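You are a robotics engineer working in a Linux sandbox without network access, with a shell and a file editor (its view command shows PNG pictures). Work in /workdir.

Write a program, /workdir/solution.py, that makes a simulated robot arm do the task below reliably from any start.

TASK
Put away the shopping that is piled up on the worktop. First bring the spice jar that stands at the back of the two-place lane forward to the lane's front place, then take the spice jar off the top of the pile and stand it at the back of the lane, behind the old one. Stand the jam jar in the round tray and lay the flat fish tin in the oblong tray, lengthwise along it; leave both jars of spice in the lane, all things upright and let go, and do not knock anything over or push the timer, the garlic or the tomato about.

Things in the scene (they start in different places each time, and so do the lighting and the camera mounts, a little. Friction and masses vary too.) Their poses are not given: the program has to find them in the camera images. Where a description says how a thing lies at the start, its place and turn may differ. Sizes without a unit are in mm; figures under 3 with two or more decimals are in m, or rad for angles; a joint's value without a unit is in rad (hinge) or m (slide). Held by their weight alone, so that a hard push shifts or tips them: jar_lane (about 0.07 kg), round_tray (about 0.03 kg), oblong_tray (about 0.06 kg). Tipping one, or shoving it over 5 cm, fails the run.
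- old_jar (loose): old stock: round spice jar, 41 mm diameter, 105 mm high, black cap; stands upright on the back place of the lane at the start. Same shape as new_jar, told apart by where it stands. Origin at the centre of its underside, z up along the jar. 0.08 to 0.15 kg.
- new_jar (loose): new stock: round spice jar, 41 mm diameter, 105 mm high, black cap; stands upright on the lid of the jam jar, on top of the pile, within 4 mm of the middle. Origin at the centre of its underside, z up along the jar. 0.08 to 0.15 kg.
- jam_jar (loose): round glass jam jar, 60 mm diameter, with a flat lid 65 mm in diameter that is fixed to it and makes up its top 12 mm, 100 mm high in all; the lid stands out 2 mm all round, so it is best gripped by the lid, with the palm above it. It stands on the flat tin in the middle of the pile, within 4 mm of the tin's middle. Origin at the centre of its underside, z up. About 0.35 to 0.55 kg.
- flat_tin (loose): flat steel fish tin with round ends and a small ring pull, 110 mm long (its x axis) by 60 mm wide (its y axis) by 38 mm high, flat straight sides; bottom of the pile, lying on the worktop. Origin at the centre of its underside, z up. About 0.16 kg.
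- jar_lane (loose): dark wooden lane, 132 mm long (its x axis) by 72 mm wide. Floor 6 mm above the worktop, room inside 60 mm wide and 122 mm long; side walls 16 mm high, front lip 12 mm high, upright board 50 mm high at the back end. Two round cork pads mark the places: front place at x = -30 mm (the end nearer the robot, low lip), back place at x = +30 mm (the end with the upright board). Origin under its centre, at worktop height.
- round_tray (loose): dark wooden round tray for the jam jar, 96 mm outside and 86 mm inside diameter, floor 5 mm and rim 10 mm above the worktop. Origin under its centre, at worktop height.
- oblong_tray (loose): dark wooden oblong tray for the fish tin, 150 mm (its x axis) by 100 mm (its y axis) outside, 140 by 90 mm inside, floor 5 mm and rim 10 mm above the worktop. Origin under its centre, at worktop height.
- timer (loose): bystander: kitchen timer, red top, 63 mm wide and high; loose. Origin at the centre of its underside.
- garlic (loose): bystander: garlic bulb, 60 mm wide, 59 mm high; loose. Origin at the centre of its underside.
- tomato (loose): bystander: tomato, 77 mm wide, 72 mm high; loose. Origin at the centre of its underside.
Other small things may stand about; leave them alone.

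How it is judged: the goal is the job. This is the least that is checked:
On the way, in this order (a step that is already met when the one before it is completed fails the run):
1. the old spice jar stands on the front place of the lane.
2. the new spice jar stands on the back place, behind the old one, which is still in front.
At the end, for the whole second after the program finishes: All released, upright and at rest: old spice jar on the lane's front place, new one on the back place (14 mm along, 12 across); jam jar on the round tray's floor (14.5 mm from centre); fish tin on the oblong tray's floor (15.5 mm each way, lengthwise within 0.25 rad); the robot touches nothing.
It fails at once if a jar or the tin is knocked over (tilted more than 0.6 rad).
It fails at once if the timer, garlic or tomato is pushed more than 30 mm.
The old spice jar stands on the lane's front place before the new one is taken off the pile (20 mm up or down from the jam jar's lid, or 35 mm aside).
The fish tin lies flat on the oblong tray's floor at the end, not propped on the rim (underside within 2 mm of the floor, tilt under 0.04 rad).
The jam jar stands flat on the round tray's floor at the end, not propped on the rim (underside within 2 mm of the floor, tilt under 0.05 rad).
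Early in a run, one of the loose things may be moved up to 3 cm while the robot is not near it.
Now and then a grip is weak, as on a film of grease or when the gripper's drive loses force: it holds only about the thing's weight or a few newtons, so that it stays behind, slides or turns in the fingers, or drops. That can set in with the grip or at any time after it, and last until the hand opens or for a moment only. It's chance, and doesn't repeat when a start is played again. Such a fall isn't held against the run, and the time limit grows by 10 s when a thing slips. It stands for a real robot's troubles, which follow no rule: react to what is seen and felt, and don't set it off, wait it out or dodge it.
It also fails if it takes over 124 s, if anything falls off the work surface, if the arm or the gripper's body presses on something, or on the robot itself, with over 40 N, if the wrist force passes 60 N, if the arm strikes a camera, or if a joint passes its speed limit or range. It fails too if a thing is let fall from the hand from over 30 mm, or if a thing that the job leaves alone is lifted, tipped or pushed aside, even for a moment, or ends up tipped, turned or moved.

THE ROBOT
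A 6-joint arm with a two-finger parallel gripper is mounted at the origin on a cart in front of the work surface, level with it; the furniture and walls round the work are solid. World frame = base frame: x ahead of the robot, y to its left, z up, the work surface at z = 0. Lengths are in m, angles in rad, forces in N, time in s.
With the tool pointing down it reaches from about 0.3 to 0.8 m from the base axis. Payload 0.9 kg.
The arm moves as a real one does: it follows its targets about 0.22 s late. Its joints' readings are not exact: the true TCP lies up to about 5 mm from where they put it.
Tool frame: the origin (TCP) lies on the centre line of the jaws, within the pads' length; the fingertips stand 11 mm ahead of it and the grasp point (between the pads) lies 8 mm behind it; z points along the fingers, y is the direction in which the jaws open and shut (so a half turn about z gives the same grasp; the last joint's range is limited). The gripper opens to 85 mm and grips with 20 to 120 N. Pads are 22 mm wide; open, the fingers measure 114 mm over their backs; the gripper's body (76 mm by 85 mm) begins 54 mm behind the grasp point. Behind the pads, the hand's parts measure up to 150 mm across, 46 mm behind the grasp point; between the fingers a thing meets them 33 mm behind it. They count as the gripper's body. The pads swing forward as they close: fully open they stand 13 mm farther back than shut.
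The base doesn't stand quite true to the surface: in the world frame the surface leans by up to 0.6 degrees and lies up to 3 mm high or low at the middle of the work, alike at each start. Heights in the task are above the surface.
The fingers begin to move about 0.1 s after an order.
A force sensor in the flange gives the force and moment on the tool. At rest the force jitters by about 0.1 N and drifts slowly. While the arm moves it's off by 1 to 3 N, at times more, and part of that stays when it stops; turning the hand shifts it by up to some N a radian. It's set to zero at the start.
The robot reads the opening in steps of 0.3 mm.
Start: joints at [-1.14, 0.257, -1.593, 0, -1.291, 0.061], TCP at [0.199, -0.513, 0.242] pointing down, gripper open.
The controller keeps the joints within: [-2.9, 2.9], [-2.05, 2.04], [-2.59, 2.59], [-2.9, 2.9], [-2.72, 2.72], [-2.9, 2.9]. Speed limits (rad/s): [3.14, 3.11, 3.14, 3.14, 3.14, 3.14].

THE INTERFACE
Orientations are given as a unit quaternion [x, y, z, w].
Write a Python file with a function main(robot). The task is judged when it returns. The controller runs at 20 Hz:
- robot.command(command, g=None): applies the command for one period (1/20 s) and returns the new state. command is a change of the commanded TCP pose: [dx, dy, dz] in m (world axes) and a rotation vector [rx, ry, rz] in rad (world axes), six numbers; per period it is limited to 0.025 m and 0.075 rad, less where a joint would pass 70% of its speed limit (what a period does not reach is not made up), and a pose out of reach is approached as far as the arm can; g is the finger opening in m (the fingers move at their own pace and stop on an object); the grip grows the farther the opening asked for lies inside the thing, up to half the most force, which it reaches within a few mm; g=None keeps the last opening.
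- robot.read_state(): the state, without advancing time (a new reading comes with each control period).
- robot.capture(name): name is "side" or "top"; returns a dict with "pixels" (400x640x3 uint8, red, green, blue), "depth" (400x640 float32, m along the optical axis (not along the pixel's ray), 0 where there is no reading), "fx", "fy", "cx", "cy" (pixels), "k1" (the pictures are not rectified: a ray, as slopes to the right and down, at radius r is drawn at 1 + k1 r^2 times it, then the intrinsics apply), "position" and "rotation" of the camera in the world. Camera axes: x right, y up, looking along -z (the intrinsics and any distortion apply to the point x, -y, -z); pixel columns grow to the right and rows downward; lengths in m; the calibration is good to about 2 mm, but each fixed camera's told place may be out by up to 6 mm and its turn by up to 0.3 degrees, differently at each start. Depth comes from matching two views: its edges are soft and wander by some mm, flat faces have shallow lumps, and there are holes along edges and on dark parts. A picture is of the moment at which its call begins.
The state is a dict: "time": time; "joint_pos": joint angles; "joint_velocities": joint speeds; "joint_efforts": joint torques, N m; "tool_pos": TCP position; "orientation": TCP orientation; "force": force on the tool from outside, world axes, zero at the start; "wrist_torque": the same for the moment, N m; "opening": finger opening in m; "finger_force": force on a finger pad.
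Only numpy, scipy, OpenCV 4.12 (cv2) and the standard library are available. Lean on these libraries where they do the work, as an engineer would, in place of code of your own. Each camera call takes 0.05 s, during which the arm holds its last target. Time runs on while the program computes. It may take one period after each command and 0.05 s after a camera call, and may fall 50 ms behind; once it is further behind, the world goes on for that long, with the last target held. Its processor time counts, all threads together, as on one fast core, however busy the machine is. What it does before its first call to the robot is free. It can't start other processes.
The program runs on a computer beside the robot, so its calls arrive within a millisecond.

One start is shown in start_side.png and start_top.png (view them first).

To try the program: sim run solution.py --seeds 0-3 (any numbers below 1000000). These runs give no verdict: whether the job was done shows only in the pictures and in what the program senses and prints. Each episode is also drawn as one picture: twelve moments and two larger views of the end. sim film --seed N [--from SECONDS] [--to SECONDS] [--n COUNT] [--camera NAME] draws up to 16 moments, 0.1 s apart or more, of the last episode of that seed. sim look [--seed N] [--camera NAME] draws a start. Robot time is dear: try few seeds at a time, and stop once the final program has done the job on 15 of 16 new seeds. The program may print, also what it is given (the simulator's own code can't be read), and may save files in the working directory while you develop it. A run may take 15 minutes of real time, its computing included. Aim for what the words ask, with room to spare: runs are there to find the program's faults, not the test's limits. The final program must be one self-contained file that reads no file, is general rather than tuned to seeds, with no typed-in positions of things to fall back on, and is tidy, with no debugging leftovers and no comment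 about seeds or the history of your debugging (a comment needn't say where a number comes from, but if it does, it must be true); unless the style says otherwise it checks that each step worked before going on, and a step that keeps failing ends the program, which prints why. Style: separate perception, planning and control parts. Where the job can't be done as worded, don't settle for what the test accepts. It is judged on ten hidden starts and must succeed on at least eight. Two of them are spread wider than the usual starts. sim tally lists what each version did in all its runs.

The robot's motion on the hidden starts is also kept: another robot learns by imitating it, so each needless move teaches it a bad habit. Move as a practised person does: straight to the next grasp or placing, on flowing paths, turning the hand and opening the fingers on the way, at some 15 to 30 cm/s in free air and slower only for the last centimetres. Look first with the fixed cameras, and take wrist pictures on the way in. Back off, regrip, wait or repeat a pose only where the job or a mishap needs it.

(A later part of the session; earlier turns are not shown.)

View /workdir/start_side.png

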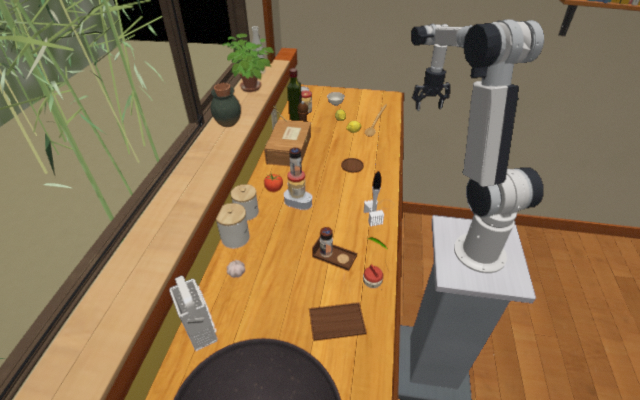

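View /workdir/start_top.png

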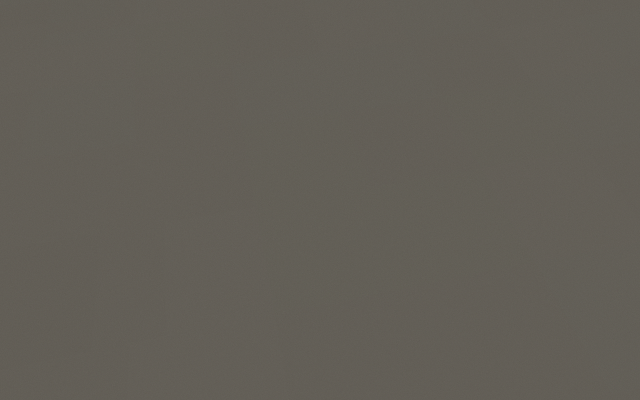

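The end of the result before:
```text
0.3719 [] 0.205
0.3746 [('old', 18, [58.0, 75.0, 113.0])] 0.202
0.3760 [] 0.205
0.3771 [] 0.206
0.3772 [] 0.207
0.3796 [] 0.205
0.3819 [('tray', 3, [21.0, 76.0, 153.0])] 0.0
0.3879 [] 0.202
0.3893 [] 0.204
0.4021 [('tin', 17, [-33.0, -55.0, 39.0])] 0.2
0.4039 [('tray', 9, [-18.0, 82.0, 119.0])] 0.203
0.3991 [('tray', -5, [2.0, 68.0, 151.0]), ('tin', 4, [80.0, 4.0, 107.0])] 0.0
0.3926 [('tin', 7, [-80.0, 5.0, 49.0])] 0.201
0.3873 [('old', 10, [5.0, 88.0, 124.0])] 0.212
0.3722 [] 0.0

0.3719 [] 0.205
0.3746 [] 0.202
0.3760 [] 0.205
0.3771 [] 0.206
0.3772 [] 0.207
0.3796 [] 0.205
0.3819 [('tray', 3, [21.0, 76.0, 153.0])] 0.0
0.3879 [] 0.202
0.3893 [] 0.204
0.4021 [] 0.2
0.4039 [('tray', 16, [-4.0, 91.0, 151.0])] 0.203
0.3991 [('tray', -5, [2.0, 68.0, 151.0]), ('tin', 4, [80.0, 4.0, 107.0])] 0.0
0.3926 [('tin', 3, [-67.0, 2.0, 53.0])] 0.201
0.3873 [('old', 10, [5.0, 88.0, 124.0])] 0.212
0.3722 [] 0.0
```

```bash
cd /workdir; sed -n '/^class Scene/,$p' solution.py; awk 'length>125' solution.py | wc -l
```

```bash
cd /workdir; sed -n '1,/^class Scene/p' solution.py
```

```text
class Scene:
    """What is known about the worktop: the things of the job, the clutter, and the hand-eye map."""

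    def __init__(self, frames, pose):
        still = merge(frames)
        self.camera = Camera(frames[0], still)
        picture = Picture(self.camera, still)
        self.things = survey(picture)
        self.in_hand = None
        self.hand_eye = HandEye(self.camera)
        self.hand_eye.sight_hand(picture, pose)
        self.clutter = self._find_clutter(picture, Body(HAND, self.hand_eye.to_worktop(pose[:3]), pose[3]))

    def _find_clutter(self, picture, hand):
        """The highest point per square centimetre of everything on the worktop that is not part of the job."""
        nearest = cv2.erode(picture.nearest, np.ones((7, 3)))             # holes belong to the nearer side
        points = self.camera.points(np.where(picture.depth > 0, picture.depth, nearest))[~picture.smeared()]
        points = points[(points[:, 2] > 0.022) & (points[:, 2] < 0.40)]
        points = points[(points[:, 0] > WORK_X[0] + 0.03) & (points[:, 0] < 1.0) & (abs(points[:, 1]) < 0.75)]
        for body in (hand, *self.things.values()):
            points = points[~self._belongs_to(body, points)]
        points = points[cKDTree(points).query(points, [7], distance_upper_bound=0.012)[0][:, 0] < np.inf]     # no strays
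        points = points[np.argsort(-points[:, 2])]
        return points[np.unique(np.floor(points[:, :2] / 0.01) @ (1000, 1), return_index=True)[1]].astype(float)

    def _belongs_to(self, body, points):
        """Which points lie on a body, or on the smear that its soft depth edges leave behind it."""
        vertices = np.vstack([part.vertices for part in body.shape.parts]) @ turn(body.yaw).T + body.position
        sides = ConvexHull(self.camera.project(vertices)).equations
        within = (self.camera.project(points) @ sides[:, :2].T + sides[:, 2]).max(1) < 4
        beside = np.linalg.norm(points[:, :2] - body.position[:2], axis=1) < body.shape.width / 2 + 0.015
        return beside | within & (self.camera.depth_of(points) > self.camera.depth_of(vertices).min() - 0.02)

    def obstacles(self, without=None):
        """Points on the clutter and on the tops of the job's things."""
        tops = [part.vertices @ turn(body.yaw).T + body.position
                for name, body in self.things.items() if name != without for part in body.shape.parts]
        return np.vstack([self.clutter, *tops])

    def _covers(self, body):
        return [other for name, other in self.things.items()
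                if name not in HOLDERS and name != self.in_hand and stands_before(self.camera, other, body)]

    def track_holder(self, picture, name):
        """Follow a tray or the lane, which may have been shifted; a much poorer view changes nothing."""
        old = self.things[name]
        covers = self._covers(old)
        near = locate(picture, old, covers, reach=0.008)
        if near.support < 0.92 * old.support:
            far = locate(picture, old, covers, swing=0.0 if old.shape.round else 0.24)
            if far.support > max(0.22, near.support + 0.08):
                self.things[name] = far
                return
        if near.support > 0.75 * old.support:
            self.things[name] = near

    def track_thing(self, picture, name):
        """Follow a jar or the tin. Returns "seen", "hidden" or "gone"."""
        old = self.things[name]
        covers, swing = self._covers(old), 0.0 if old.shape.round else 0.36
        near = locate(picture, old, covers, 0.008, swing)
        if near.support > max(0.3, 0.75 * old.support) and is_solid(picture, near):
            self.things[name] = near
            return "seen"
        stayed = is_solid(picture, old)
        far = locate_solid(picture, old, covers, 0.036, swing)
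        needed = max(0.35, near.support + 0.1) if stayed else 0.25
        if far.support > needed and is_solid(picture, far, 0.5) and not self._is_twin(name, far):
            self.things[name] = far
            return "seen"
        if stayed:
            return "seen"
        return "gone" if near.support < 0.3 and depth_votes(picture, old)[1][0] > 0.65 else "hidden"

    def _is_twin(self, name, body):
        return any(other.shape is body.shape and np.linalg.norm(other.position - body.position) < 0.03
                   for other_name, other in self.things.items() if other_name != name)

    def level_at(self, position):
        """The height of the worktop, or of a holder's floor, at a place."""
        for name, floor in HOLDERS.items():
            holder = self.things[name]
            if (abs((position - holder.position) @ turn(holder.yaw))[:2] < (holder.shape.length / 2, holder.shape.width / 2)).all():
                return floor
        return 0.0

    def find_again(self, picture, name, lost_at):
        """Search for a lost thing standing upright: where it last stood, then round about where it was lost."""
        if self.track_thing(picture, name) == "seen":
            return True
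        for body in find_standing(picture, self.things[name].shape, 0.003):
            body = locate(picture, replace(body, position=np.r_[body.position[:2], self.level_at(body.position)]), reach=0.008)
            near = np.linalg.norm(body.position[:2] - lost_at[:2]) < 0.2
            if near and body.support > 0.33 and is_solid(picture, body, 0.5) and not self._is_twin(name, body):
                self.things[name] = body
                return True
        return False


# ======================================================================================
# PLANNING: poses are (x, y, z, yaw) of the TCP, the tool pointing straight down
# ======================================================================================

PERIOD = 0.05
CRUISE, LANDING_SPEED = 0.27, 0.018               # m/s
TURN_ARM = 0.22               # m of path that a radian of turn counts for
SIDE_MARGIN, TOP_MARGIN = 0.035, 0.032
FULL_OPENING = 0.085
FINGERTIP = 0.011             # below the TCP
WRIST_RANGE = 2.6             # of the hand's yaw about the arm's bearing


def hand_room(obstacles, pose, opening):
    """The gap between the obstacles and the hand coming straight down to a pose; negative if they overlap."""
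    local = (obstacles - pose[:3]) @ turn(pose[3])
    boxes = ((0.012, opening / 2 + 0.015, -FINGERTIP),                # half sizes and lowest height of: fingers,
             (0.016, max(0.070, opening / 2 + 0.0325), 0.038),        # knuckles,
             (0.038, 0.043, 0.060))                                   # body
    return min(np.c_[abs(local[:, :2]) - (dx, dy), low - local[:, 2]].max(1).min(initial=1.0) for dx, dy, low in boxes)


def choose_stance(obstacles, position, yaws, preferred, width, slack=0.0):
    """Yaw, opening and sideways shift (up to `slack`) that leave the hand room, nearest the natural ones."""
    near = obstacles[np.linalg.norm(obstacles[:, :2] - position[:2], axis=1) < 0.12]
    bearing = np.arctan2(position[1], position[0])
    openings = {FULL_OPENING, width + 0.014}

    def merit(stance):
        yaw, opening, shift = stance
        room = hand_room(near, np.r_[position + shift, yaw], opening)
        safety = min(room, 0.010) + 0.25 * min(room, 0.025)
        return safety - 0.01 * abs(yaw - preferred) + 0.15 * opening - 0.3 * np.linalg.norm(shift)

    return max(((yaw, opening, turn(yaw)[:, 1] * side) for yaw in yaws if abs(yaw - bearing) < WRIST_RANGE
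                for opening in openings for side in {0.0, -slack, slack}), key=merit)


def plan_route(obstacles, start, goal, lift, drop, load=(0.0, 0.0)):
    """Waypoints up, over the obstacles on the straight line, and down; `load` is (radius, reach below the TCP).

    A fifth column runs from 0 to 1 along the crossing: the share of a later change of goal that applies there.
    """
    shares = np.linspace(0, 1, 21)
    line = start + shares[:, None] * (goal - start)
    distance = np.linalg.norm(line[:, None, :2] - obstacles[:, :2], axis=2) - SIDE_MARGIN
    heights = np.zeros(len(shares))
    for radius, below in (load, (0.057, FINGERTIP), (0.075, -0.035)):
        heights = np.maximum(heights, np.where(distance < radius, obstacles[:, 2], 0).max(1) + below + TOP_MARGIN)
    heights[0], heights[-1] = max(heights[0], start[2] + lift), max(heights[-1], goal[2] + drop)
    corners = np.sort(ConvexHull(np.r_[np.c_[shares, heights], [(0, -1), (1, -1)]]).vertices)[:-2]
    line[:, 2] = heights
    return np.vstack([np.r_[start, 0], np.c_[line, shares][corners], np.r_[goal, 1]])


def straight_route(start, goal):
    return np.array([np.r_[start, 0], np.r_[goal, 1]])


def hop_route(start, goal, lift):
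    """Waypoints for a short low hop, in the same form."""
    up = np.array([0, 0, lift, 0])
    return np.array([np.r_[start, 0], np.r_[start + up, 0], np.r_[goal + up, 1], np.r_[goal, 1]])


def time_route(route, first_speed, last_speed, creep=0.0):
    """One sample of a route per period, with its corners rounded; the last `creep` metres go at `last_speed`."""
    run = np.r_[0, np.linalg.norm(np.diff(route[:, :4], axis=0) * (1, 1, 1, TURN_ARM), axis=1).cumsum() + 1e-9]
    along = np.linspace(0, run[-1], 400)
    speed = np.minimum(CRUISE, np.minimum(first_speed + 5 * along, last_speed + 3.5 * np.maximum(run[-1] - creep - along, 0)))
    times = np.r_[0, (np.diff(along) / speed[1:]).cumsum()]
    ticks = np.interp(np.arange(-4, times[-1] / PERIOD + 5) * PERIOD, times, along)
    samples = np.column_stack([np.interp(ticks, run, column) for column in route.T])
    return ndimage.convolve1d(samples, np.array([1, 2, 3, 3, 3, 2, 1]) / 15, axis=0, mode="nearest")[1:-1]


# ======================================================================================
# CONTROL
# ======================================================================================

PICTURE_NEXT = "picture next"


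class Arm:
    """Follows timed paths and works the gripper, keeping track of the pose last commanded."""

    def __init__(self, robot):
        self.robot = robot
        self.state = robot.read_state()
        self.target = self.pose()
        self.target_rotation = Rotation.from_quat(self.state["orientation"])
        self.opening = FULL_OPENING
        self.forces = [self.state["force"]] * 10

    def pose(self):
        x_axis = Rotation.from_quat(self.state["orientation"]).as_matrix()[:, 0]
        return np.r_[self.state["tool_pos"], np.arctan2(x_axis[1], x_axis[0])]

    def capture(self):
        """A frame of the side camera and the pose at that moment."""
        self.state = self.robot.read_state()
        return self.robot.capture("side"), self.pose()

    def step(self, pose=None):
        """One control period towards a pose, or holding the last one."""
        pose = self.target if pose is None else pose
        move = pose[:3] - self.target[:3]
        move *= min(1, 0.024 / (np.linalg.norm(move) + 1e-9))
        spin = (Rotation.from_euler("xz", (np.pi, pose[3])) * self.target_rotation.inv()).as_rotvec()
        spin *= min(1, 0.073 / (np.linalg.norm(spin) + 1e-9))
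        self.state = self.robot.command(np.r_[move, spin], self.opening)
        self.target = np.r_[self.target[:3] + move, pose[3]]
        self.target_rotation = Rotation.from_rotvec(spin) * self.target_rotation
        self.forces = self.forces[1:] + [self.state["force"]]

    def wait(self, done, seconds):
        for _ in range(round(seconds / PERIOD)):
            if done():
                return True
            self.step()
        return done()

    def push(self):
        """The rise in upward force on the tool over the last moments."""
        return (self.forces[-1] - np.median(self.forces[:-3], 0))[2]

    def jolt(self):
        """The size of a sudden new force on the tool; zero when a force has just gone away."""
        before = np.median(self.forces[:-3], 0)
        return np.linalg.norm(self.forces[-1] - before) * (np.linalg.norm(self.forces[-1]) > np.linalg.norm(before))

    def arrive(self, within):
        return self.wait(lambda: np.linalg.norm(self.pose()[:3] - self.target[:3]) < within, 1.5)

    def follow(self, path, goal=None, stop=lambda: None, chores=()):
        """Run along a path, bending it to wherever `goal()` has moved; ends early with a reason from `stop()`.

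        One of the chores is done each period. A chore that yields PICTURE_NEXT announces a picture, during
        which the target is held, so that target is set half a period ahead to keep the speed even.
        """
        chores = iter(chores)
        planned = goal() if goal else None
        bend, index = np.zeros(4), 0.0
        while True:
            skipped = 1.0 if next(chores, None) == PICTURE_NEXT else 0.0
            wanted = goal() - planned if goal else bend
            pending = np.linalg.norm((wanted - bend) * (1, 1, 1, 0.05))
            if index >= len(path) - 1 and pending < 0.0005:
                return None
            bend = bend + (wanted - bend) * min(0.4, 0.005 / (pending + 1e-9))
            closing_in = pending > 0.006 and path[int(index), 4] > 0.95
            index += 0.4 if closing_in else 1.0
            here = np.array([np.interp(index + skipped / 2, np.arange(len(path)), column) for column in path.T])
            index = min(index + skipped, len(path) - 1)
            self.step(here[:4] + here[4] * bend)
            if reason := stop():
                return reason

    def probe(self, depth, stop):
        """Creep straight down until `stop()` gives a reason, which is returned."""
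        for _ in range(round(depth / (LANDING_SPEED * PERIOD)) + 4):
            self.step(self.target - (0, 0, LANDING_SPEED * PERIOD, 0))
            if reason := stop():
                return reason
        return None

    def halt(self):
        """Take back the lead that the commanded pose has on the arm."""
        here = self.pose()
        self.step(np.r_[here[:3], self.target[3]])

    def grip(self, width):
        """Close on a thing; returns whether something of its width is held firmly."""
        self.opening = width - 0.014
        self.wait(lambda: self.firm() or self.state["opening"] < width - 0.010, 0.7)
        return self.firm() and self.holds(width)

    def firm(self):
        return self.state["finger_force"] > 35

    def holds(self, width):
        return -0.008 < self.state["opening"] - width < 0.006

    def release(self, opening):
        """Open the fingers, returning as soon as they have let go."""
        held, self.opening = self.state["opening"], opening
        if not self.wait(lambda: self.state["opening"] > min(held + 0.004, opening - 0.002), 1.5):
            raise Failure("the fingers do not open")


# ======================================================================================
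# JOB
# ======================================================================================

@dataclass(frozen=True)
class Transfer:
    thing: str
    holder: str
    place: tuple              # of the thing's underside, in the holder's frame
    tolerance: float          # of that place, along and across the holder
    slack: float              # by which it may be shifted to give the hand room
    depth: float              # of the TCP below the thing's top when gripping


TRANSFERS = (Transfer("old_jar", "lane", (-LANE_PLACE, 0, LANE_FLOOR), 0.010, 0.0, 0.018),
             Transfer("new_jar", "lane", (LANE_PLACE, 0, LANE_FLOOR), 0.010, 0.0, 0.018),
             Transfer("jam_jar", "round_tray", (0, 0, TRAY_FLOOR), 0.010, 0.004, 0.018),
             Transfer("tin", "oblong_tray", (0, 0, TRAY_FLOOR), 0.013, 0.008, 0.020))
MAX_TRIES = 5
LANDED, SLIPPED, WEAK = "landed", "it slipped from the fingers", "the grip went weak"
OVERREACH = 0.008             # a set-down aims this far below the floor and ends on contact


class Mishap(Exception):
    """A step went wrong in a way that can be put right."""


class Job:
    def __init__(self, robot):
        self.arm = Arm(robot)
        self.scene = Scene([self.arm.capture()[0] for _ in range(3)], self.arm.pose())
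        self.things, self.hand_eye = self.scene.things, self.scene.hand_eye
        self.unchecked = set()    # set down, but not yet seen standing there
        self.lost = {}            # by name: where it went missing

    # ---------------------------------------------------------------- the plan of work

    def run(self):
        tries = Counter()
        while True:
            transfer = self.next_transfer()
            if transfer is None:
                self.inspect()
                if self.next_transfer() is None:
                    return
                continue
            tries[transfer] += 1
            if tries[transfer] > MAX_TRIES:
                raise Failure(f"{transfer.thing} is not in its place after {MAX_TRIES} tries")
            try:
                if transfer.thing in self.lost:
                    self.search_for(transfer.thing)
                self.place(transfer, self.pick(transfer))
            except Mishap as mishap:
                print(f"{transfer.thing}: {mishap}")

    def next_transfer(self):
        return next((transfer for transfer in TRANSFERS if not self.is_done(transfer)), None)

    def is_done(self, transfer):
        body, holder = self.things[transfer.thing], self.things[transfer.holder]
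        miss = (body.position - holder.point(*transfer.place)) @ turn(holder.yaw)
        askew = not body.shape.round and abs(wrap(body.yaw - holder.yaw, np.pi)) > 0.18
        distance = np.linalg.norm(miss) if holder.shape.round else abs(miss).max()
        return transfer.thing not in self.lost and distance < transfer.tolerance and not askew

    # ---------------------------------------------------------------- looking

    def check(self, picture, name):
        if name in HOLDERS:
            self.scene.track_holder(picture, name)
            return
        sighting = self.scene.track_thing(picture, name)
        if sighting == "seen":
            self.unchecked.discard(name)
        elif sighting == "gone":
            self.lost[name] = self.things[name].position

    def watch(self, names, keep_on):
        """Chores for a move: a picture now and then, to follow the named things and to sight the open hand."""
        while keep_on():
            yield PICTURE_NEXT
            frame, pose = self.arm.capture()
            picture = Picture(self.scene.camera, frame)
            if self.arm.state["opening"] > FULL_OPENING - 0.001:
                self.hand_eye.sight_hand(picture, pose)
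            yield
            for name in names:
                self.check(picture, name)
                yield
            yield from range(8 - len(names))

    def still_picture(self):
        self.arm.arrive(0.01)
        return Picture(self.scene.camera, self.arm.capture()[0])

    def inspect(self):
        """Lift the hand clear and see that everything stands where it was put."""
        self.rise(0.15)
        picture = self.still_picture()
        for name in self.things:
            self.check(picture, name)

    def search_for(self, name):
        """Get the hand out of the camera's way, further each time, until a lost thing is found."""
        self.arm.opening = FULL_OPENING
        self.rise(max(0.03, self.things[name].point(z=self.things[name].shape.height + 0.11)[2] - self.here()[2]))
        for aside in (None, (0.0, -0.2), (0.0, 0.4)):
            if aside:
                start = self.here()
                goal = np.r_[0.42, np.clip(start[1] + aside[1], -0.45, 0.3), 0.32, 0.0]
                self.arm.follow(self.path(plan_route(self.scene.obstacles(), start, goal, 0.0, 0.0), 0.12, 0.15))
            picture = self.still_picture()
            for holder in HOLDERS:
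                self.check(picture, holder)
            if self.scene.find_again(picture, name, self.lost[name]):
                del self.lost[name]
                return
        raise Failure(f"{name} is not to be seen standing anywhere on the worktop")

    # ---------------------------------------------------------------- moving

    def in_arm(self, pose):
        return np.r_[self.hand_eye.to_arm(pose[:3]), pose[3:]]

    def here(self):
        return np.r_[self.hand_eye.to_worktop(self.arm.target[:3]), self.arm.target[3]]

    def path(self, route, *speeds):
        route = np.array([self.in_arm(waypoint) for waypoint in route])
        route[0, :4] = self.arm.target
        return time_route(route, *speeds)

    def rise(self, height):
        self.arm.follow(self.path(straight_route(self.here(), self.here() + (0, 0, height, 0)), 0.10, 0.15))

    def stance(self, transfer, position, heading, spread, slack=0.0):
        """How to hold the hand at a grasp or a placing: within `spread` of a heading, either way round."""
        now = self.arm.target[3]
        yaws = (heading + np.pi * np.arange(-2, 3)[:, None] + np.unique(np.linspace(-spread, spread, 9))).ravel()
        return choose_stance(self.scene.obstacles(without=transfer.thing), position, yaws,
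                             now + wrap(heading - now, np.pi), self.things[transfer.thing].shape.width, slack)

    def pick(self, transfer):
        """Go to a thing and grip it. Returns the finger opening that there is room for beside it."""
        arm, name = self.arm, transfer.thing
        body = self.things[name]
        shape, hang = body.shape, body.shape.height - transfer.depth
        if shape is SPICE_JAR:                        # jaws across the lane, as they must be to set it down
            heading, spread = self.things["lane"].yaw, 0.3 if self.scene.level_at(body.position) else np.pi / 2
        else:
            heading, spread = (arm.target[3], np.pi / 2) if shape.round else (body.yaw, 0.0)
        yaw, opening, _ = self.stance(transfer, body.point(z=hang), heading, spread)

        def goal():
            now = self.things[name]
            return np.r_[now.point(z=hang), yaw + wrap(now.yaw - body.yaw, np.pi)]

        def far():
            return np.linalg.norm(self.here()[:3] - goal()[:3]) > transfer.depth + 0.035

        def chores():
            start = arm.pose()
            while np.linalg.norm(arm.pose()[:3] - start[:3]) < 0.045:
                yield
            arm.opening = FULL_OPENING
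            yield from self.watch([name, transfer.holder, *self.unchecked - {name}], far)
            arm.opening = opening

        def stop():
            if arm.jolt() > 12:
                self.lost[name] = goal()[:3]
                return "the hand met something on its way"
            if self.next_transfer() is not transfer or name in self.lost:
                return "things are not as they were left"
            return None

        start = self.here()
        if np.linalg.norm((start - goal())[:2]) < 0.006 and start[2] < goal()[2] + 0.03:
            route = straight_route(start, goal())     # the fingers are round it already
        else:
            route = plan_route(self.scene.obstacles(), start, goal(), 0.0, transfer.depth + 0.055)
        trouble = arm.follow(self.path(route, 0.10, 0.05), lambda: self.in_arm(goal()), stop, chores())
        if trouble:
            arm.halt()
            raise Mishap(trouble)
        if not arm.arrive(0.004 + 0.2 * max(0.0, arm.opening - shape.width - 0.025)):
            raise Failure(f"the arm cannot reach {name}")
        if not arm.grip(shape.width):
            if not arm.holds(shape.width):
                self.lost[name] = goal()[:3]
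            arm.release(opening)
            raise Mishap("the fingers got no firm grip")
        return opening

    def put_back(self, pose, opening):
        """Undo a lift that has only just begun."""
        arm = self.arm
        arm.follow(self.path(straight_route(self.here(), pose), 0.04, 0.03), stop=lambda: arm.push() > 4)
        arm.wait(lambda: arm.push() > 4 or arm.pose()[2] < arm.target[2] + 0.002, 0.5)
        arm.halt()
        arm.release(opening)

    def place(self, transfer, grasp_opening):
        """Carry the held thing to its place, set it down by feel and let go."""
        arm, name = self.arm, transfer.thing
        body, holder = self.things[name], self.things[transfer.holder]
        shape, hang = body.shape, body.shape.height - transfer.depth
        spot = np.add(transfer.place, (0, 0, hang))
        heading, spread = (arm.target[3], np.pi / 2) if holder.shape.round else (holder.yaw, 0.3 if shape.round else 0.0)
        yaw, opening, shift = self.stance(transfer, holder.point(*spot), heading, spread, transfer.slack)

        start, start_height = self.here(), arm.pose()[2]
        lifted, sag = False, 0.0                      # sag: by how much it may have slid down in the fingers

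        def goal():
            now = self.things[transfer.holder]
            return np.r_[now.point(*spot) + shift, yaw + wrap(now.yaw - holder.yaw, np.pi)]

        def far():
            return np.linalg.norm(self.here()[:3] - goal()[:3]) > 0.08

        def stop():
            nonlocal lifted, sag
            if not arm.holds(shape.width):
                return SLIPPED
            lifted = lifted or arm.pose()[2] > start_height + 0.010
            if not lifted:
                return None if arm.firm() else WEAK
            offset = arm.pose()[:3] - self.hand_eye.to_arm(goal()[:3])
            if not arm.firm() and np.linalg.norm(offset) > 0.05:
                sag = 0.018
            if np.linalg.norm(offset[:2]) < 0.012 and offset[2] < 0.040 and arm.push() > (3.0 if offset[2] < 0.010 + sag else 5.0):
                return LANDED
            return "it met something on the way" if arm.jolt() > 15 else None

        if np.linalg.norm(start[:3] - goal()[:3]) < 0.075 and abs(start[2] - goal()[2]) < 0.003:
            route = hop_route(start, goal(), 0.045)   # within its holder, where nothing is in the way
        else:
            route = plan_route(self.scene.obstacles(without=name), start, goal(), 0.060, 0.055, (shape.length / 2, hang))
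        route[-1, 2] -= OVERREACH
        chores = itertools.chain(range(7), self.watch([transfer.holder], far))
        path = self.path(route, 0.05, LANDING_SPEED, OVERREACH + 0.003)
        self.scene.in_hand = name
        outcome = arm.follow(path, lambda: self.in_arm(goal()) + (0, 0, sag, 0), stop, chores) or arm.probe(sag + 0.004, stop)
        arm.halt()
        self.scene.in_hand = None
        if outcome == WEAK:
            self.put_back(start, grasp_opening)
            raise Mishap(outcome)
        if outcome == SLIPPED:
            self.lost[name] = self.here()[:3]
            raise Mishap(outcome)
        if outcome != LANDED:
            raise Failure(f"{name} could not be set down: {outcome or 'it met no floor'}")
        arm.release(opening)
        self.things[name] = Body(shape, np.r_[self.here()[:2], transfer.place[2]], arm.target[3], 0.5)
        self.unchecked.add(name)


def main(robot):
    try:
        Job(robot).run()
    except Failure as failure:
        print("Stopped:", failure)
10
```

```text
"""Put away the shopping: two spice jars into the lane, the jam jar and the fish tin into their trays.

PERCEPTION fits the known outlines of the things, and of the robot's own hand, to the side camera's
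pictures (the top camera faces a wall). PLANNING lays out paths over the obstacles seen. CONTROL
follows them, grips and sets down by feel. JOB strings the four transfers together and checks each.
"""
import itertools
from collections import Counter
from dataclasses import dataclass, replace

import cv2
import numpy as np
from scipy import ndimage
from scipy.spatial import ConvexHull, cKDTree
from scipy.spatial.transform import Rotation

cv2.setNumThreads(1)
UP = np.array([0.0, 0.0, 1.0])


class Failure(Exception):
    """The job cannot go on; the message says why."""


def wrap(angle, period=2 * np.pi):
    return (angle + period / 2) % period - period / 2


def turn(yaw):
    c, s = np.cos(yaw), np.sin(yaw)
    return np.array([[c, -s, 0.0], [s, c, 0.0], [0.0, 0.0, 1.0]])


# ======================================================================================
# MODELS: shapes as convex parts, listed from the top down
# ======================================================================================

def circle(radius, x=0.0):
    a = np.linspace(0, 2 * np.pi, 32, endpoint=False)
    return np.c_[x + radius * np.cos(a), radius * np.sin(a)]


def rectangle(x0, x1, half_width):
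    return np.array([[x0, -half_width], [x1, -half_width], [x1, half_width], [x0, half_width]])


def prism(plan, z0, z1):
    return np.vstack([np.c_[plan, np.full(len(plan), z)] for z in (z0, z1)])


@dataclass(frozen=True, eq=False)
class Part:
    vertices: np.ndarray
    colour: str | None       # colour class just inside its outline; None if it only hides others
    stands_out: bool = False  # its outline also shows against the parts below it


@dataclass(frozen=True, eq=False)
class Shape:
    parts: tuple
    height: float
    width: float              # across the jaws
    length: float

    @property
    def round(self):
        return self.width == self.length


SPICE_JAR = Shape((Part(prism(circle(0.0198), 0.0825, 0.1035), "cap", True),
                   Part(prism(circle(0.0205), 0.002, 0.078), "label")), 0.105, 0.041, 0.041)
JAM_JAR = Shape((Part(prism(circle(0.0325), 0.0875, 0.0988), "red", True),
                 Part(prism(circle(0.0300), 0.004, 0.080), None)), 0.100, 0.065, 0.065)
TIN = Shape((Part(prism(np.vstack([circle(0.030, -0.025), circle(0.030, 0.025)]), 0.0, 0.038), "steel"),),
            0.038, 0.060, 0.110)
LANE = Shape((Part(prism(rectangle(0.061, 0.066, 0.036), 0.0, 0.050), "dark"),
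              Part(prism(circle(0.0195, -0.030), 0.006, 0.0065), "light", True),
              Part(prism(rectangle(-0.066, 0.066, 0.036), 0.0, 0.016), "dark")), 0.016, 0.072, 0.132)
ROUND_TRAY = Shape((Part(prism(circle(0.048), 0.0, 0.010), "dark"),), 0.010, 0.096, 0.096)
OBLONG_TRAY = Shape((Part(prism(rectangle(-0.075, 0.075, 0.050), 0.0, 0.010), "dark"),), 0.010, 0.100, 0.150)
LANE_PLACE = 0.030            # of either place from the lane's centre
LANE_FLOOR = 0.006
TRAY_FLOOR = 0.005
HOLDERS = {"lane": LANE_FLOOR, "round_tray": TRAY_FLOOR, "oblong_tray": TRAY_FLOOR}


def finger_link(profile, half_width):
    """A pair of mirrored links from their (y, z) profile."""
    return [Part(np.array([[x, side * y, z] for x in (-half_width, half_width) for y, z in profile]), "hand")
            for side in (-1, 1)]


# The open hand about the TCP, z up, jaws along y.
HAND = Shape((Part(prism(circle(0.026), 0.162, 0.300), None),
              Part(prism(circle(0.0372), 0.118, 0.1605), "hand"),
              Part(np.vstack([prism(rectangle(-0.020, 0.020, 0.018), 0.118, 0.119),
                              prism(rectangle(-0.0165, 0.0165, 0.031), 0.068, 0.100)]), "hand"),
              *finger_link([(0.025, 0.1037), (0.0674, 0.1034), (0.0694, 0.090), (0.025, 0.086)], 0.0045),
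              *finger_link([(0.055, 0.1014), (0.0667, 0.1034), (0.0736, 0.0495), (0.0634, 0.0495)], 0.0125),
              *finger_link([(0.004, 0.079), (0.022, 0.098), (0.049, 0.0536), (0.044, 0.0487)], 0.014),
              *finger_link([(0.072, 0.048), (0.053, 0.042), (0.044, 0.040), (0.048, 0.054)], 0.010),
              *finger_link([(0.0427, 0.002), (0.0506, 0.002), (0.055, 0.036), (0.0427, 0.040)], 0.0105)),
             0.16, 0.150, 0.076)
COUPLING_RADIUS, COUPLING_HEIGHTS = 0.0372, (0.125, 0.150)


@dataclass(frozen=True, eq=False)
class Body:
    """A shape at a place in the worktop frame; `support` is the share of its outline that was seen."""
    shape: Shape
    position: np.ndarray
    yaw: float = 0.0
    support: float = 0.0

    def point(self, x=0.0, y=0.0, z=0.0):
        return self.position + turn(self.yaw) @ (x, y, z)


# ======================================================================================
# PERCEPTION
# ======================================================================================

WORK_X, WORK_Y, REACH = (0.22, 0.82), (-0.64, 0.60), 0.83     # the part of the worktop that the arm can serve


def ramp(values, zero_at, one_at):
    return np.clip((values - zero_at) / (one_at - zero_at), 0, 1).astype(np.float32)


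def sample(image, uv):
    """Bilinear samples of an image at an (n, m, 2) array of pixel positions."""
    return cv2.remap(image, uv.astype(np.float32), None, cv2.INTER_LINEAR, borderMode=cv2.BORDER_REPLICATE)


def merge(frames):
    """Mean colour and depth of several frames of a still scene."""
    depths = np.array([f["depth"] for f in frames])
    count = (depths > 0).sum(0)
    depth = np.where(2 * count >= len(frames), depths.sum(0) / np.maximum(count, 1), 0)
    return {"pixels": np.mean([f["pixels"] for f in frames], 0, dtype=np.float32), "depth": depth.astype(np.float32)}


class Camera:
    """The side camera in the worktop frame: the world as the camera tells it, levelled on the worktop."""

    def __init__(self, told, frame):
        self.focal = np.array([told["fx"], told["fy"]])
        self.centre = np.array([told["cx"], told["cy"]])
        self.k1 = told["k1"]
        self.position = np.array(told["position"], float)
        self.axes = Rotation.from_quat(told["rotation"]).as_matrix() * (1, -1, -1)
        rows, columns = frame["depth"].shape
        pixels = np.mgrid[:rows, :columns][::-1].reshape(2, -1).T.astype(np.float32)
        matrix = np.array([[told["fx"], 0, told["cx"]], [0, told["fy"], told["cy"]], [0, 0, 1]])
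        slopes = cv2.undistortPoints(pixels[:, None], matrix, np.array([self.k1, 0, 0, 0]))[:, 0]
        self.rays = (np.c_[slopes, np.ones(len(slopes))] @ self.axes.T).reshape(rows, columns, 3).astype(np.float32)
        self._level(frame)

    def _level(self, frame):
        """Fit the worktop's plane, make it z = 0, and learn its colour across the picture."""
        points = self.points(frame["depth"])
        red, green, blue = cv2.split(frame["pixels"])
        bare = (in_work_area(points) & (abs(points[..., 2]) < 0.03) & (frame["depth"] > 0))
        bare &= green - blue > 0.7 * np.median((green - blue)[bare])
        bare = cv2.erode(bare.astype(np.uint8), np.ones((7, 7))) > 0
        if bare.sum() < 2000:
            raise Failure("the worktop is not in view")
        cloud = points[bare].astype(float)
        keep = np.ones(len(cloud), bool)
        for _ in range(3):
            middle = cloud[keep].mean(0)
            normal = np.linalg.eigh(np.cov(cloud[keep].T))[1][:, 0]
            gap = (cloud - middle) @ normal
            keep = abs(gap) < 2.5 * gap[keep].std()
        self.tilt = np.cross(normal * np.sign(normal[2]), UP)
        self.middle, self.told_height = middle * (1, 1, 0), middle[2]
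        level = Rotation.from_rotvec(self.tilt).as_matrix()
        self.position = level @ (self.position - middle) + self.middle
        self.axes = level @ self.axes
        self.rays = self.rays @ level.T.astype(np.float32)

        def spread(channel):
            small = [cv2.GaussianBlur(cv2.resize(a, None, fx=0.125, fy=0.125, interpolation=cv2.INTER_AREA), (0, 0), 2.5)
                     for a in (channel * bare, bare.astype(np.float32))]
            return cv2.resize((small[0] + 1e-3 * channel[bare].mean()) / (small[1] + 1e-3), bare.shape[::-1])

        self.worktop_red, self.worktop_yellow = spread(red), spread(green - blue)

    def points(self, depth):
        return self.rays * depth[..., None] + self.position.astype(np.float32)

    def depth_of(self, points):
        return (points - self.position) @ self.axes[:, 2]

    def project(self, points):
        local = (points - self.position) @ self.axes
        slopes = local[..., :2] / local[..., 2:]
        return self.centre + self.focal * slopes * (1 + self.k1 * (slopes ** 2).sum(-1, keepdims=True))

    def pixel_motion(self, point):
        """Pixels per metre (2 x 3) by which a point moves in the picture."""
        return (self.project(point + 1e-3 * np.eye(3)) - self.project(point)).T / 1e-3


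def in_work_area(points):
    x, y = points[..., 0], points[..., 1]
    return (x > WORK_X[0]) & (x < WORK_X[1]) & (y > WORK_Y[0]) & (y < WORK_Y[1]) & (np.hypot(x, y) < REACH)


class Picture:
    """One frame, with soft colour classes taken relative to the worktop's own colour."""

    def __init__(self, camera, frame):
        self.camera = camera
        self.rgb = frame["pixels"].astype(np.float32)
        self.depth = frame["depth"]
        self.nearest = cv2.erode(np.where(self.depth > 0, self.depth, np.float32(9)), np.ones((5, 5)))
        self.height = np.where(self.depth > 0, camera.rays[..., 2] * self.depth + np.float32(camera.position[2]), np.nan)
        red, green, blue = cv2.split(self.rgb)
        other = ramp((green - blue) / camera.worktop_yellow, 0.8, 0.55)
        dark = ramp(red / camera.worktop_red, 0.85, 0.72)
        self.classes = {"other": other, "label": other, "dark": other * dark, "cap": other * dark, "light": 1 - dark,
                        "hand": other * ramp(red / camera.worktop_red, 0.62, 0.48),
                        "red": other * ramp((red - green) / (red + 1), 0.25, 0.36),
                        "steel": other * ramp((red - blue) / (red + 1), 0.42, 0.28)}

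    def smeared(self):
        """Pixels beside a nearer thing, whose soft edge may have drawn their depth forward."""
        return self.depth > cv2.erode(self.nearest, np.ones((7, 3))) + 0.04

    def hidden(self, uv, points, margin=0.035):
        """Which of these points have something in front of them."""
        u, v = np.clip(np.rint(uv).astype(int), 0, np.array(self.depth.shape[::-1]) - 1).reshape(-1, 2).T
        return self.nearest[v, u].reshape(uv.shape[:-1]) < self.camera.depth_of(points) - margin


@dataclass
class Outline:
    points: np.ndarray        # in space
    uv: np.ndarray            # in the picture
    normals: np.ndarray       # in the picture, outward
    colours: np.ndarray


def stands_before(camera, body, other):
    """Whether a body may hide part of another from the camera: it stands on it, or near the line of sight."""
    towards, apart = (camera.position - other.position)[:2], (body.position - other.position)[:2]
    if np.linalg.norm(apart) < 0.045:
        return body.position[2] > other.position[2] + 0.003
    along = apart @ towards / np.linalg.norm(towards)
    return 0.02 < along < 0.45 and apart @ apart - along ** 2 < 0.12 ** 2


def trace(camera, body, covers=()):
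    """Points about a pixel and a half apart on a body's outline, less what the bodies in `covers` hide."""
    def hull(owner, part):
        vertices = part.vertices @ turn(owner.yaw).T + owner.position
        uv = camera.project(vertices)
        ring = cv2.convexHull(uv.astype(np.float32), returnPoints=False)[:, 0]
        ring = np.r_[ring, ring[0]]
        sides = np.diff(uv[ring], axis=0)
        lengths = np.linalg.norm(sides, axis=1) + 1e-9
        normals = sides[:, ::-1] * (1, -1) / lengths[:, None]
        return vertices[ring], np.r_[0, lengths.cumsum()], normals, (normals * uv[ring[:-1]]).sum(1)

    hulls = [hull(body, part) for part in body.shape.parts]
    in_front = [hull(cover, part) for cover in covers for part in cover.shape.parts]
    pieces = []
    for i, (part, (ring, run, normals, _)) in enumerate(zip(body.shape.parts, hulls)):
        if part.colour is None:
            continue
        along = np.arange(0.5, run[-1], 1.5)
        points = np.column_stack([np.interp(along, run, axis) for axis in ring.T])
        uv, normals = camera.project(points), normals[np.searchsorted(run, along) - 1]
        keep = np.ones(len(uv), bool)
        for _, _, sides, offsets in in_front + hulls[:i] + ([] if part.stands_out else hulls[i + 1:]):
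            keep &= ((uv + 1.5 * normals) @ sides.T - offsets).max(1) > 0.3
        pieces.append((points[keep], uv[keep], normals[keep], np.full(keep.sum(), part.colour)))
    return Outline(*map(np.concatenate, zip(*pieces)))


def edge_strength(picture, outline, shifts):
    """For each outline point and pixel shift, 0 to 1: the right colour lies inside and something else outside."""
    strength = np.zeros((len(outline.uv), len(shifts)), np.float32)
    for colour in set(outline.colours):
        rows = outline.colours == colour
        uv, normals = outline.uv[rows, None] + shifts, outline.normals[rows, None]
        inner, outer = uv - 1.2 * normals, uv + 1.5 * normals
        differs = 1 - sample(picture.classes[colour], outer)
        if colour in ("cap", "label", "steel"):       # these may stand before things of the same class
            contrast = abs(sample(picture.rgb, outer) - sample(picture.rgb, inner)).max(2)
            differs = np.maximum(differs, 0.7 * ramp(contrast, 15, 40))
        strength[rows] = sample(picture.classes[colour], inner) * differs
    return strength


def edge_offsets(picture, outline):
    """Distance in pixels from each outline point to the edge beside it, and a weight for that edge."""
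    across = np.arange(-2.5, 2.6, 0.5)
    profile = sample(picture.rgb, outline.uv[:, None] + across[:, None] * outline.normals[:, None])
    contrast = profile[:, -2] - profile[:, 1]
    slope = np.maximum(np.einsum("ntc,nc->nt", profile[:, 2:] - profile[:, :-2], contrast), 0) ** 2 + 1e-6
    weights = ramp(edge_strength(picture, outline, np.zeros((1, 2)))[:, 0], 0.25, 0.7)
    return slope @ across[1:-1] / slope.sum(1), weights * ramp(np.linalg.norm(contrast, axis=1), 20, 45)


def search(picture, body, covers, directions, reach, yaws):
    """The best whole-pixel match within `reach` along two directions, over the given yaws."""
    motion = picture.camera.pixel_motion(body.point(z=body.shape.height / 2)) @ directions.T
    pixels = int(np.ceil(reach * abs(motion).max()))
    shifts = np.mgrid[-pixels:pixels + 1, -pixels:pixels + 1].reshape(2, -1).T
    moves = shifts @ np.linalg.inv(motion).T @ directions
    inside = np.linalg.norm(moves, axis=1) <= reach
    shifts, moves = shifts[inside], moves[inside]
    best_score, best = -np.inf, body
    for yaw in yaws:
        outline = trace(picture.camera, replace(body, yaw=yaw), covers)
        scores = edge_strength(picture, outline, shifts).sum(0)
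        if scores.max() > best_score:
            best_score, best = scores.max(), replace(body, position=body.position + moves[scores.argmax()], yaw=yaw)
    return best


def refine(picture, body, covers, directions):
    """Robust sub-pixel fit of a body's outline: a shift along two directions and, unless round or the hand, a turn."""
    camera = picture.camera
    outline = trace(camera, body, covers)
    if len(outline.uv) < 8:
        return replace(body, support=0.0)
    is_hand = body.shape is HAND
    visible = True if is_hand else ~picture.hidden(outline.uv, outline.points)
    pull = outline.normals @ camera.pixel_motion(outline.points.mean(0))
    arms = outline.points - body.position
    lever = 0.05                                      # turns are solved for as arcs at this radius
    turning = (pull * np.cross(UP, arms)).sum(1) / lever * (not is_hand and not body.shape.round)
    jacobian = np.c_[pull @ directions.T, turning]
    total = np.zeros(3)
    for _ in range(5):
        outline.uv = camera.project(arms @ turn(total[2] / lever).T + body.position + total[:2] @ directions)
        offsets, weights = edge_offsets(picture, outline)
        change = np.zeros(3)
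        for _ in range(2):
            robust = visible * weights / (1 + ((offsets - jacobian @ change) / 0.7) ** 2)
            change = np.linalg.solve(jacobian.T @ (jacobian * robust[:, None]) + 2e4 * np.eye(3), jacobian.T @ (robust * offsets))
        total += change
    whole = len(trace(camera, body).uv) if covers else len(outline.uv)
    return Body(body.shape, body.position + total[:2] @ directions, body.yaw + total[2] / lever, robust.sum() / whole)


def locate(picture, body, covers=(), reach=0.040, swing=0.0):
    """Find a body again near where it was, at the same height; `swing` is the turn to allow for."""
    level = np.eye(3)[:2]
    yaws = body.yaw + np.linspace(-swing, swing, 2 * round(swing / 0.12) + 1)
    return refine(picture, search(picture, body, covers, level, reach, yaws), covers, level)


def depth_votes(picture, body, moves=np.zeros((1, 3))):
    """For each trial move of a body, the shares of its near side (a jar) or top (the tin) that the depth confirms and refutes."""
    shape, camera = body.shape, picture.camera
    if shape.round:
        facing = np.arctan2(*(camera.position - body.position)[1::-1])
        skin = [body.position + turn(facing + a) @ (shape.width / 2 - 0.001, 0, z)
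                for a in (-0.35, 0, 0.35) for z in np.linspace(0.2, 0.9, 9) * shape.height]
    else:
        skin = [body.point(x * shape.length, y * shape.width, shape.height)
                for x in np.linspace(-0.36, 0.36, 7) for y in (-0.2, 0, 0.2)]
    skin = np.array(skin) + moves[:, None]
    depth = cv2.remap(picture.depth, camera.project(skin).astype(np.float32), None, cv2.INTER_NEAREST)
    beyond = np.where(depth > 0, depth - camera.depth_of(skin), -1.0)
    confirmed = (beyond > -0.010) & (beyond < 0.024)  # soft edges make narrow things read too far
    return confirmed.mean(1), (~confirmed & (beyond > -0.030)).mean(1)


def is_solid(picture, body, share=0.3):
    confirmed, refuted = depth_votes(picture, body)
    return confirmed[0] > max(share, 2 * refuted[0])


def locate_solid(picture, body, covers=(), reach=0.040, swing=0.0):
    """Like `locate`, for a jar or the tin: first roughly by depth, which dark backgrounds do not mislead."""
    steps = np.arange(-reach, reach + 1e-6, 0.004)
    moves = np.array([(x, y, 0) for x in steps for y in steps])
    score = np.subtract(*depth_votes(picture, body, moves))
    rough = replace(body, position=body.position + moves[score > score.max() - 0.1].mean(0))
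    return locate(picture, rough, covers, 0.010 if body.shape.round else 0.020, swing)


def find_holders(picture, pile):
    """The lane and both trays: their plans are matched against a bird's-eye map of dark wood, then their outlines fitted."""
    camera, cell = picture.camera, 0.005
    x, y = np.meshgrid(np.arange(*WORK_X, cell), np.arange(*WORK_Y, cell))
    ground = np.dstack([x, y, np.full_like(x, 0.007)])
    uv = camera.project(ground)
    height = sample(picture.height, uv)
    past_edge = ndimage.binary_dilation(ndimage.binary_opening(height < -0.04), iterations=4)
    wood = sample(picture.classes["dark"], uv) * ((height < 0.03) & ~past_edge)
    bare = np.maximum((1 - sample(picture.classes["other"], uv)) * (height < 0.03), past_edge)
    tall = camera.points(picture.depth)[(picture.height > 0.04) & (picture.height < 0.3) & ~picture.smeared()]
    edges = [np.r_[axis, axis[-1] + cell] - cell / 2 for axis in (y[:, 0], x[0])]
    taken = (np.histogram2d(tall[:, 1], tall[:, 0], edges)[0] > 0).astype(np.float32)
    grid = np.mgrid[-22:23, -22:23][::-1].transpose(1, 2, 0) * cell

    def match(shape, yaw):
        local = grid @ turn(yaw)[:2, :2]
        gap = (np.linalg.norm(local, axis=2) - shape.width / 2 if shape.round
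               else (abs(local) - (shape.length / 2, shape.width / 2)).max(2))
        inside, around = gap < 0, (gap > 0.004) & (gap < 0.016)
        empty = inside
        if shape is LANE:                             # cork pads are not dark; a jar stands in the back half
            empty = inside & (local[..., 0] < -0.005)
            inside = inside & (np.linalg.norm(abs(local) - (LANE_PLACE, 0), axis=2) > 0.022)
        return sum(cv2.filter2D(layer, -1, kernel, borderType=cv2.BORDER_CONSTANT)
                   for layer, kernel in ((wood, inside - 1.5 * around), (bare, -2.0 * inside), (taken, -2.0 * empty)))

    def fit(guess):
        jar = [Body(SPICE_JAR, guess.point(LANE_PLACE, 0, LANE_FLOOR))] if guess.shape is LANE else []
        covers = jar + [body for body in pile if stands_before(camera, body, guess)]
        return locate(picture, guess, covers, 0.025, 0.0 if guess.shape.round else 0.24)

    def candidates(shape):
        yaws = [0.0] if shape.round else np.linspace(-np.pi / 2, np.pi / 2, 18, endpoint=False)
        scores = np.array([match(shape, yaw) for yaw in yaws]) * in_work_area(ground)
        best, which = scores.max(0), scores.argmax(0)
        peaks = np.argwhere((best == ndimage.maximum_filter(best, 15)) & (best > 10))
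        peaks = sorted(map(tuple, peaks), key=lambda p: -best[p])[:5]
        fits = [fit(Body(shape, ground[p] * (1, 1, 0), yaws[which[p]])) for p in peaks]
        return [(best[p] + 400 * body.support, body) for p, body in zip(peaks, fits) if body.support > 0.12]

    choices = [choice for choice in itertools.product(*map(candidates, (LANE, ROUND_TRAY, OBLONG_TRAY)))
               if all(np.linalg.norm(a.position - b.position) > 0.08 for (_, a), (_, b) in itertools.combinations(choice, 2))]
    if not choices:
        raise Failure("the lane and the two trays are not all in view")
    return [body for _, body in max(choices, key=lambda choice: sum(score for score, _ in choice))]


def find_standing(picture, shape, base):
    """Places where a thing of this shape stands at height `base`, the best fit first."""
    top = base + shape.height
    colour = picture.classes[shape.parts[0].colour] > 0.5
    points = picture.camera.points(picture.depth)
    mask = colour & (abs(picture.height - top + 0.008) < 0.022) & in_work_area(points)
    count, labels = cv2.connectedComponents(cv2.dilate(mask.astype(np.uint8), np.ones((5, 5))))
    found = []
    for label in range(1, count):
        blob = points[mask & (labels == label)]
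        if len(blob) >= 8 and blob[:, :2].std(0).max() < 0.6 * shape.length:
            guess = Body(shape, np.r_[np.median(blob[:, :2], 0), base])
            found.append(locate_solid(picture, guess, reach=0.024) if shape.round else locate(picture, guess, swing=np.pi / 2))
    return sorted((body for body in found if depth_votes(picture, body)[0][0] > 0.3), key=lambda body: -body.support)


def survey(picture):
    """All the things of the job, by name, from a picture of the untouched scene."""
    jars = find_standing(picture, JAM_JAR, TIN.height)
    if not jars or jars[0].support < 0.2:
        raise Failure("the pile is not in view")
    new_jar = locate(picture, Body(SPICE_JAR, jars[0].point(z=JAM_JAR.height)), reach=0.007)
    jam_jar = locate(picture, jars[0], [new_jar], reach=0.007)
    tin = locate(picture, Body(TIN, jam_jar.position * (1, 1, 0)), [new_jar, jam_jar], reach=0.009, swing=np.pi / 2)
    pile = [new_jar, jam_jar, tin]
    lane, round_tray, oblong_tray = find_holders(picture, pile)
    on_its_place = Body(SPICE_JAR, lane.point(LANE_PLACE, 0, LANE_FLOOR))
    old_jar = locate(picture, on_its_place, [body for body in pile if stands_before(picture.camera, body, on_its_place)], 0.007)
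    return {"old_jar": old_jar if old_jar.support > 0.12 else on_its_place, "new_jar": new_jar, "jam_jar": jam_jar,
            "tin": tin, "lane": lane, "round_tray": round_tray, "oblong_tray": oblong_tray}


class HandEye:
    """Maps the worktop frame to the arm's own coordinates, learnt from sightings of the hand.

    A linear Gaussian model of: the camera's error in place and turn, its depth scale, the worktop's height
    and lean, the arm's error (an offset that varies linearly over the worktop) and a bias of the hand's depth.
    """
    PRIOR = np.r_[[0.004] * 3, [0.003] * 3, 0.005, 0.002, [0.006] * 2, [0.0018] * 3, [0.004] * 9, 0.002]

    def __init__(self, camera):
        self.camera = camera
        self.information, self.evidence = np.diag(self.PRIOR ** -2.0), np.zeros(len(self.PRIOR))
        for x, y in itertools.product((-0.15, 0.15), (-0.3, 0.3)):
            point = camera.middle + (x, y, 0)
            row = self._basis(point)[2]
            row[7:10], row[10:] = (-1, -x, -y), 0
            self._learn(row, -self._as_told(point)[2], 0.0015)

    def _as_told(self, point):
        return point + self.camera.told_height * UP - np.cross(self.camera.tilt, point - self.camera.middle)

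    def _basis(self, point):
        sight = point - self.camera.position
        return np.c_[np.eye(3), np.cross(np.eye(3), sight).T, sight, np.zeros((3, 3)),
                     np.eye(3), np.kron(np.eye(3), point - self.camera.middle), np.zeros(3)]

    def _learn(self, row, value, sigma):
        self.information += np.outer(row, row) / sigma ** 2
        self.evidence += row * value / sigma ** 2
        self.errors = np.linalg.solve(self.information, self.evidence)

    def to_arm(self, point):
        return self._as_told(point) + self._basis(point) @ self.errors

    def to_worktop(self, point):
        return 2 * point - self.to_arm(point)

    def sight_hand(self, picture, pose):
        """Fit the open hand's outline and the depth of its coupling, and learn from where they are."""
        camera, tcp, yaw = self.camera, pose[:3], pose[3]
        expected = Body(HAND, self.to_worktop(tcp), yaw)
        ray = expected.point(z=0.08) - camera.position
        ray /= np.linalg.norm(ray)
        across = np.linalg.svd(ray[None])[2][1:]
        hand = refine(picture, search(picture, expected, (), across, 0.022, [yaw]), (), across)
        if hand.support < 0.3:
            return
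        basis, miss = self._basis(hand.position), tcp - self._as_told(hand.position)
        for direction in across:
            self._learn(direction @ basis, direction @ miss, 0.001)
        facing = np.arctan2(-ray[1], -ray[0]) + np.linspace(-0.6, 0.6, 9)
        skin = hand.position + [(COUPLING_RADIUS * np.cos(a), COUPLING_RADIUS * np.sin(a), z)
                                for a in facing for z in np.linspace(*COUPLING_HEIGHTS, 5)]
        depth = cv2.remap(picture.depth, camera.project(skin)[None].astype(np.float32), None, cv2.INTER_NEAREST)[0]
        farther = ((depth - camera.depth_of(skin)) / (ray @ camera.axes[:, 2]))[depth > 0]
        if len(farther) > 20 and abs(np.median(farther)) < 0.02:
            row = ray @ basis
            row[-1] = 1
            self._learn(row, ray @ miss - np.median(farther), 0.005)


class Scene:
```

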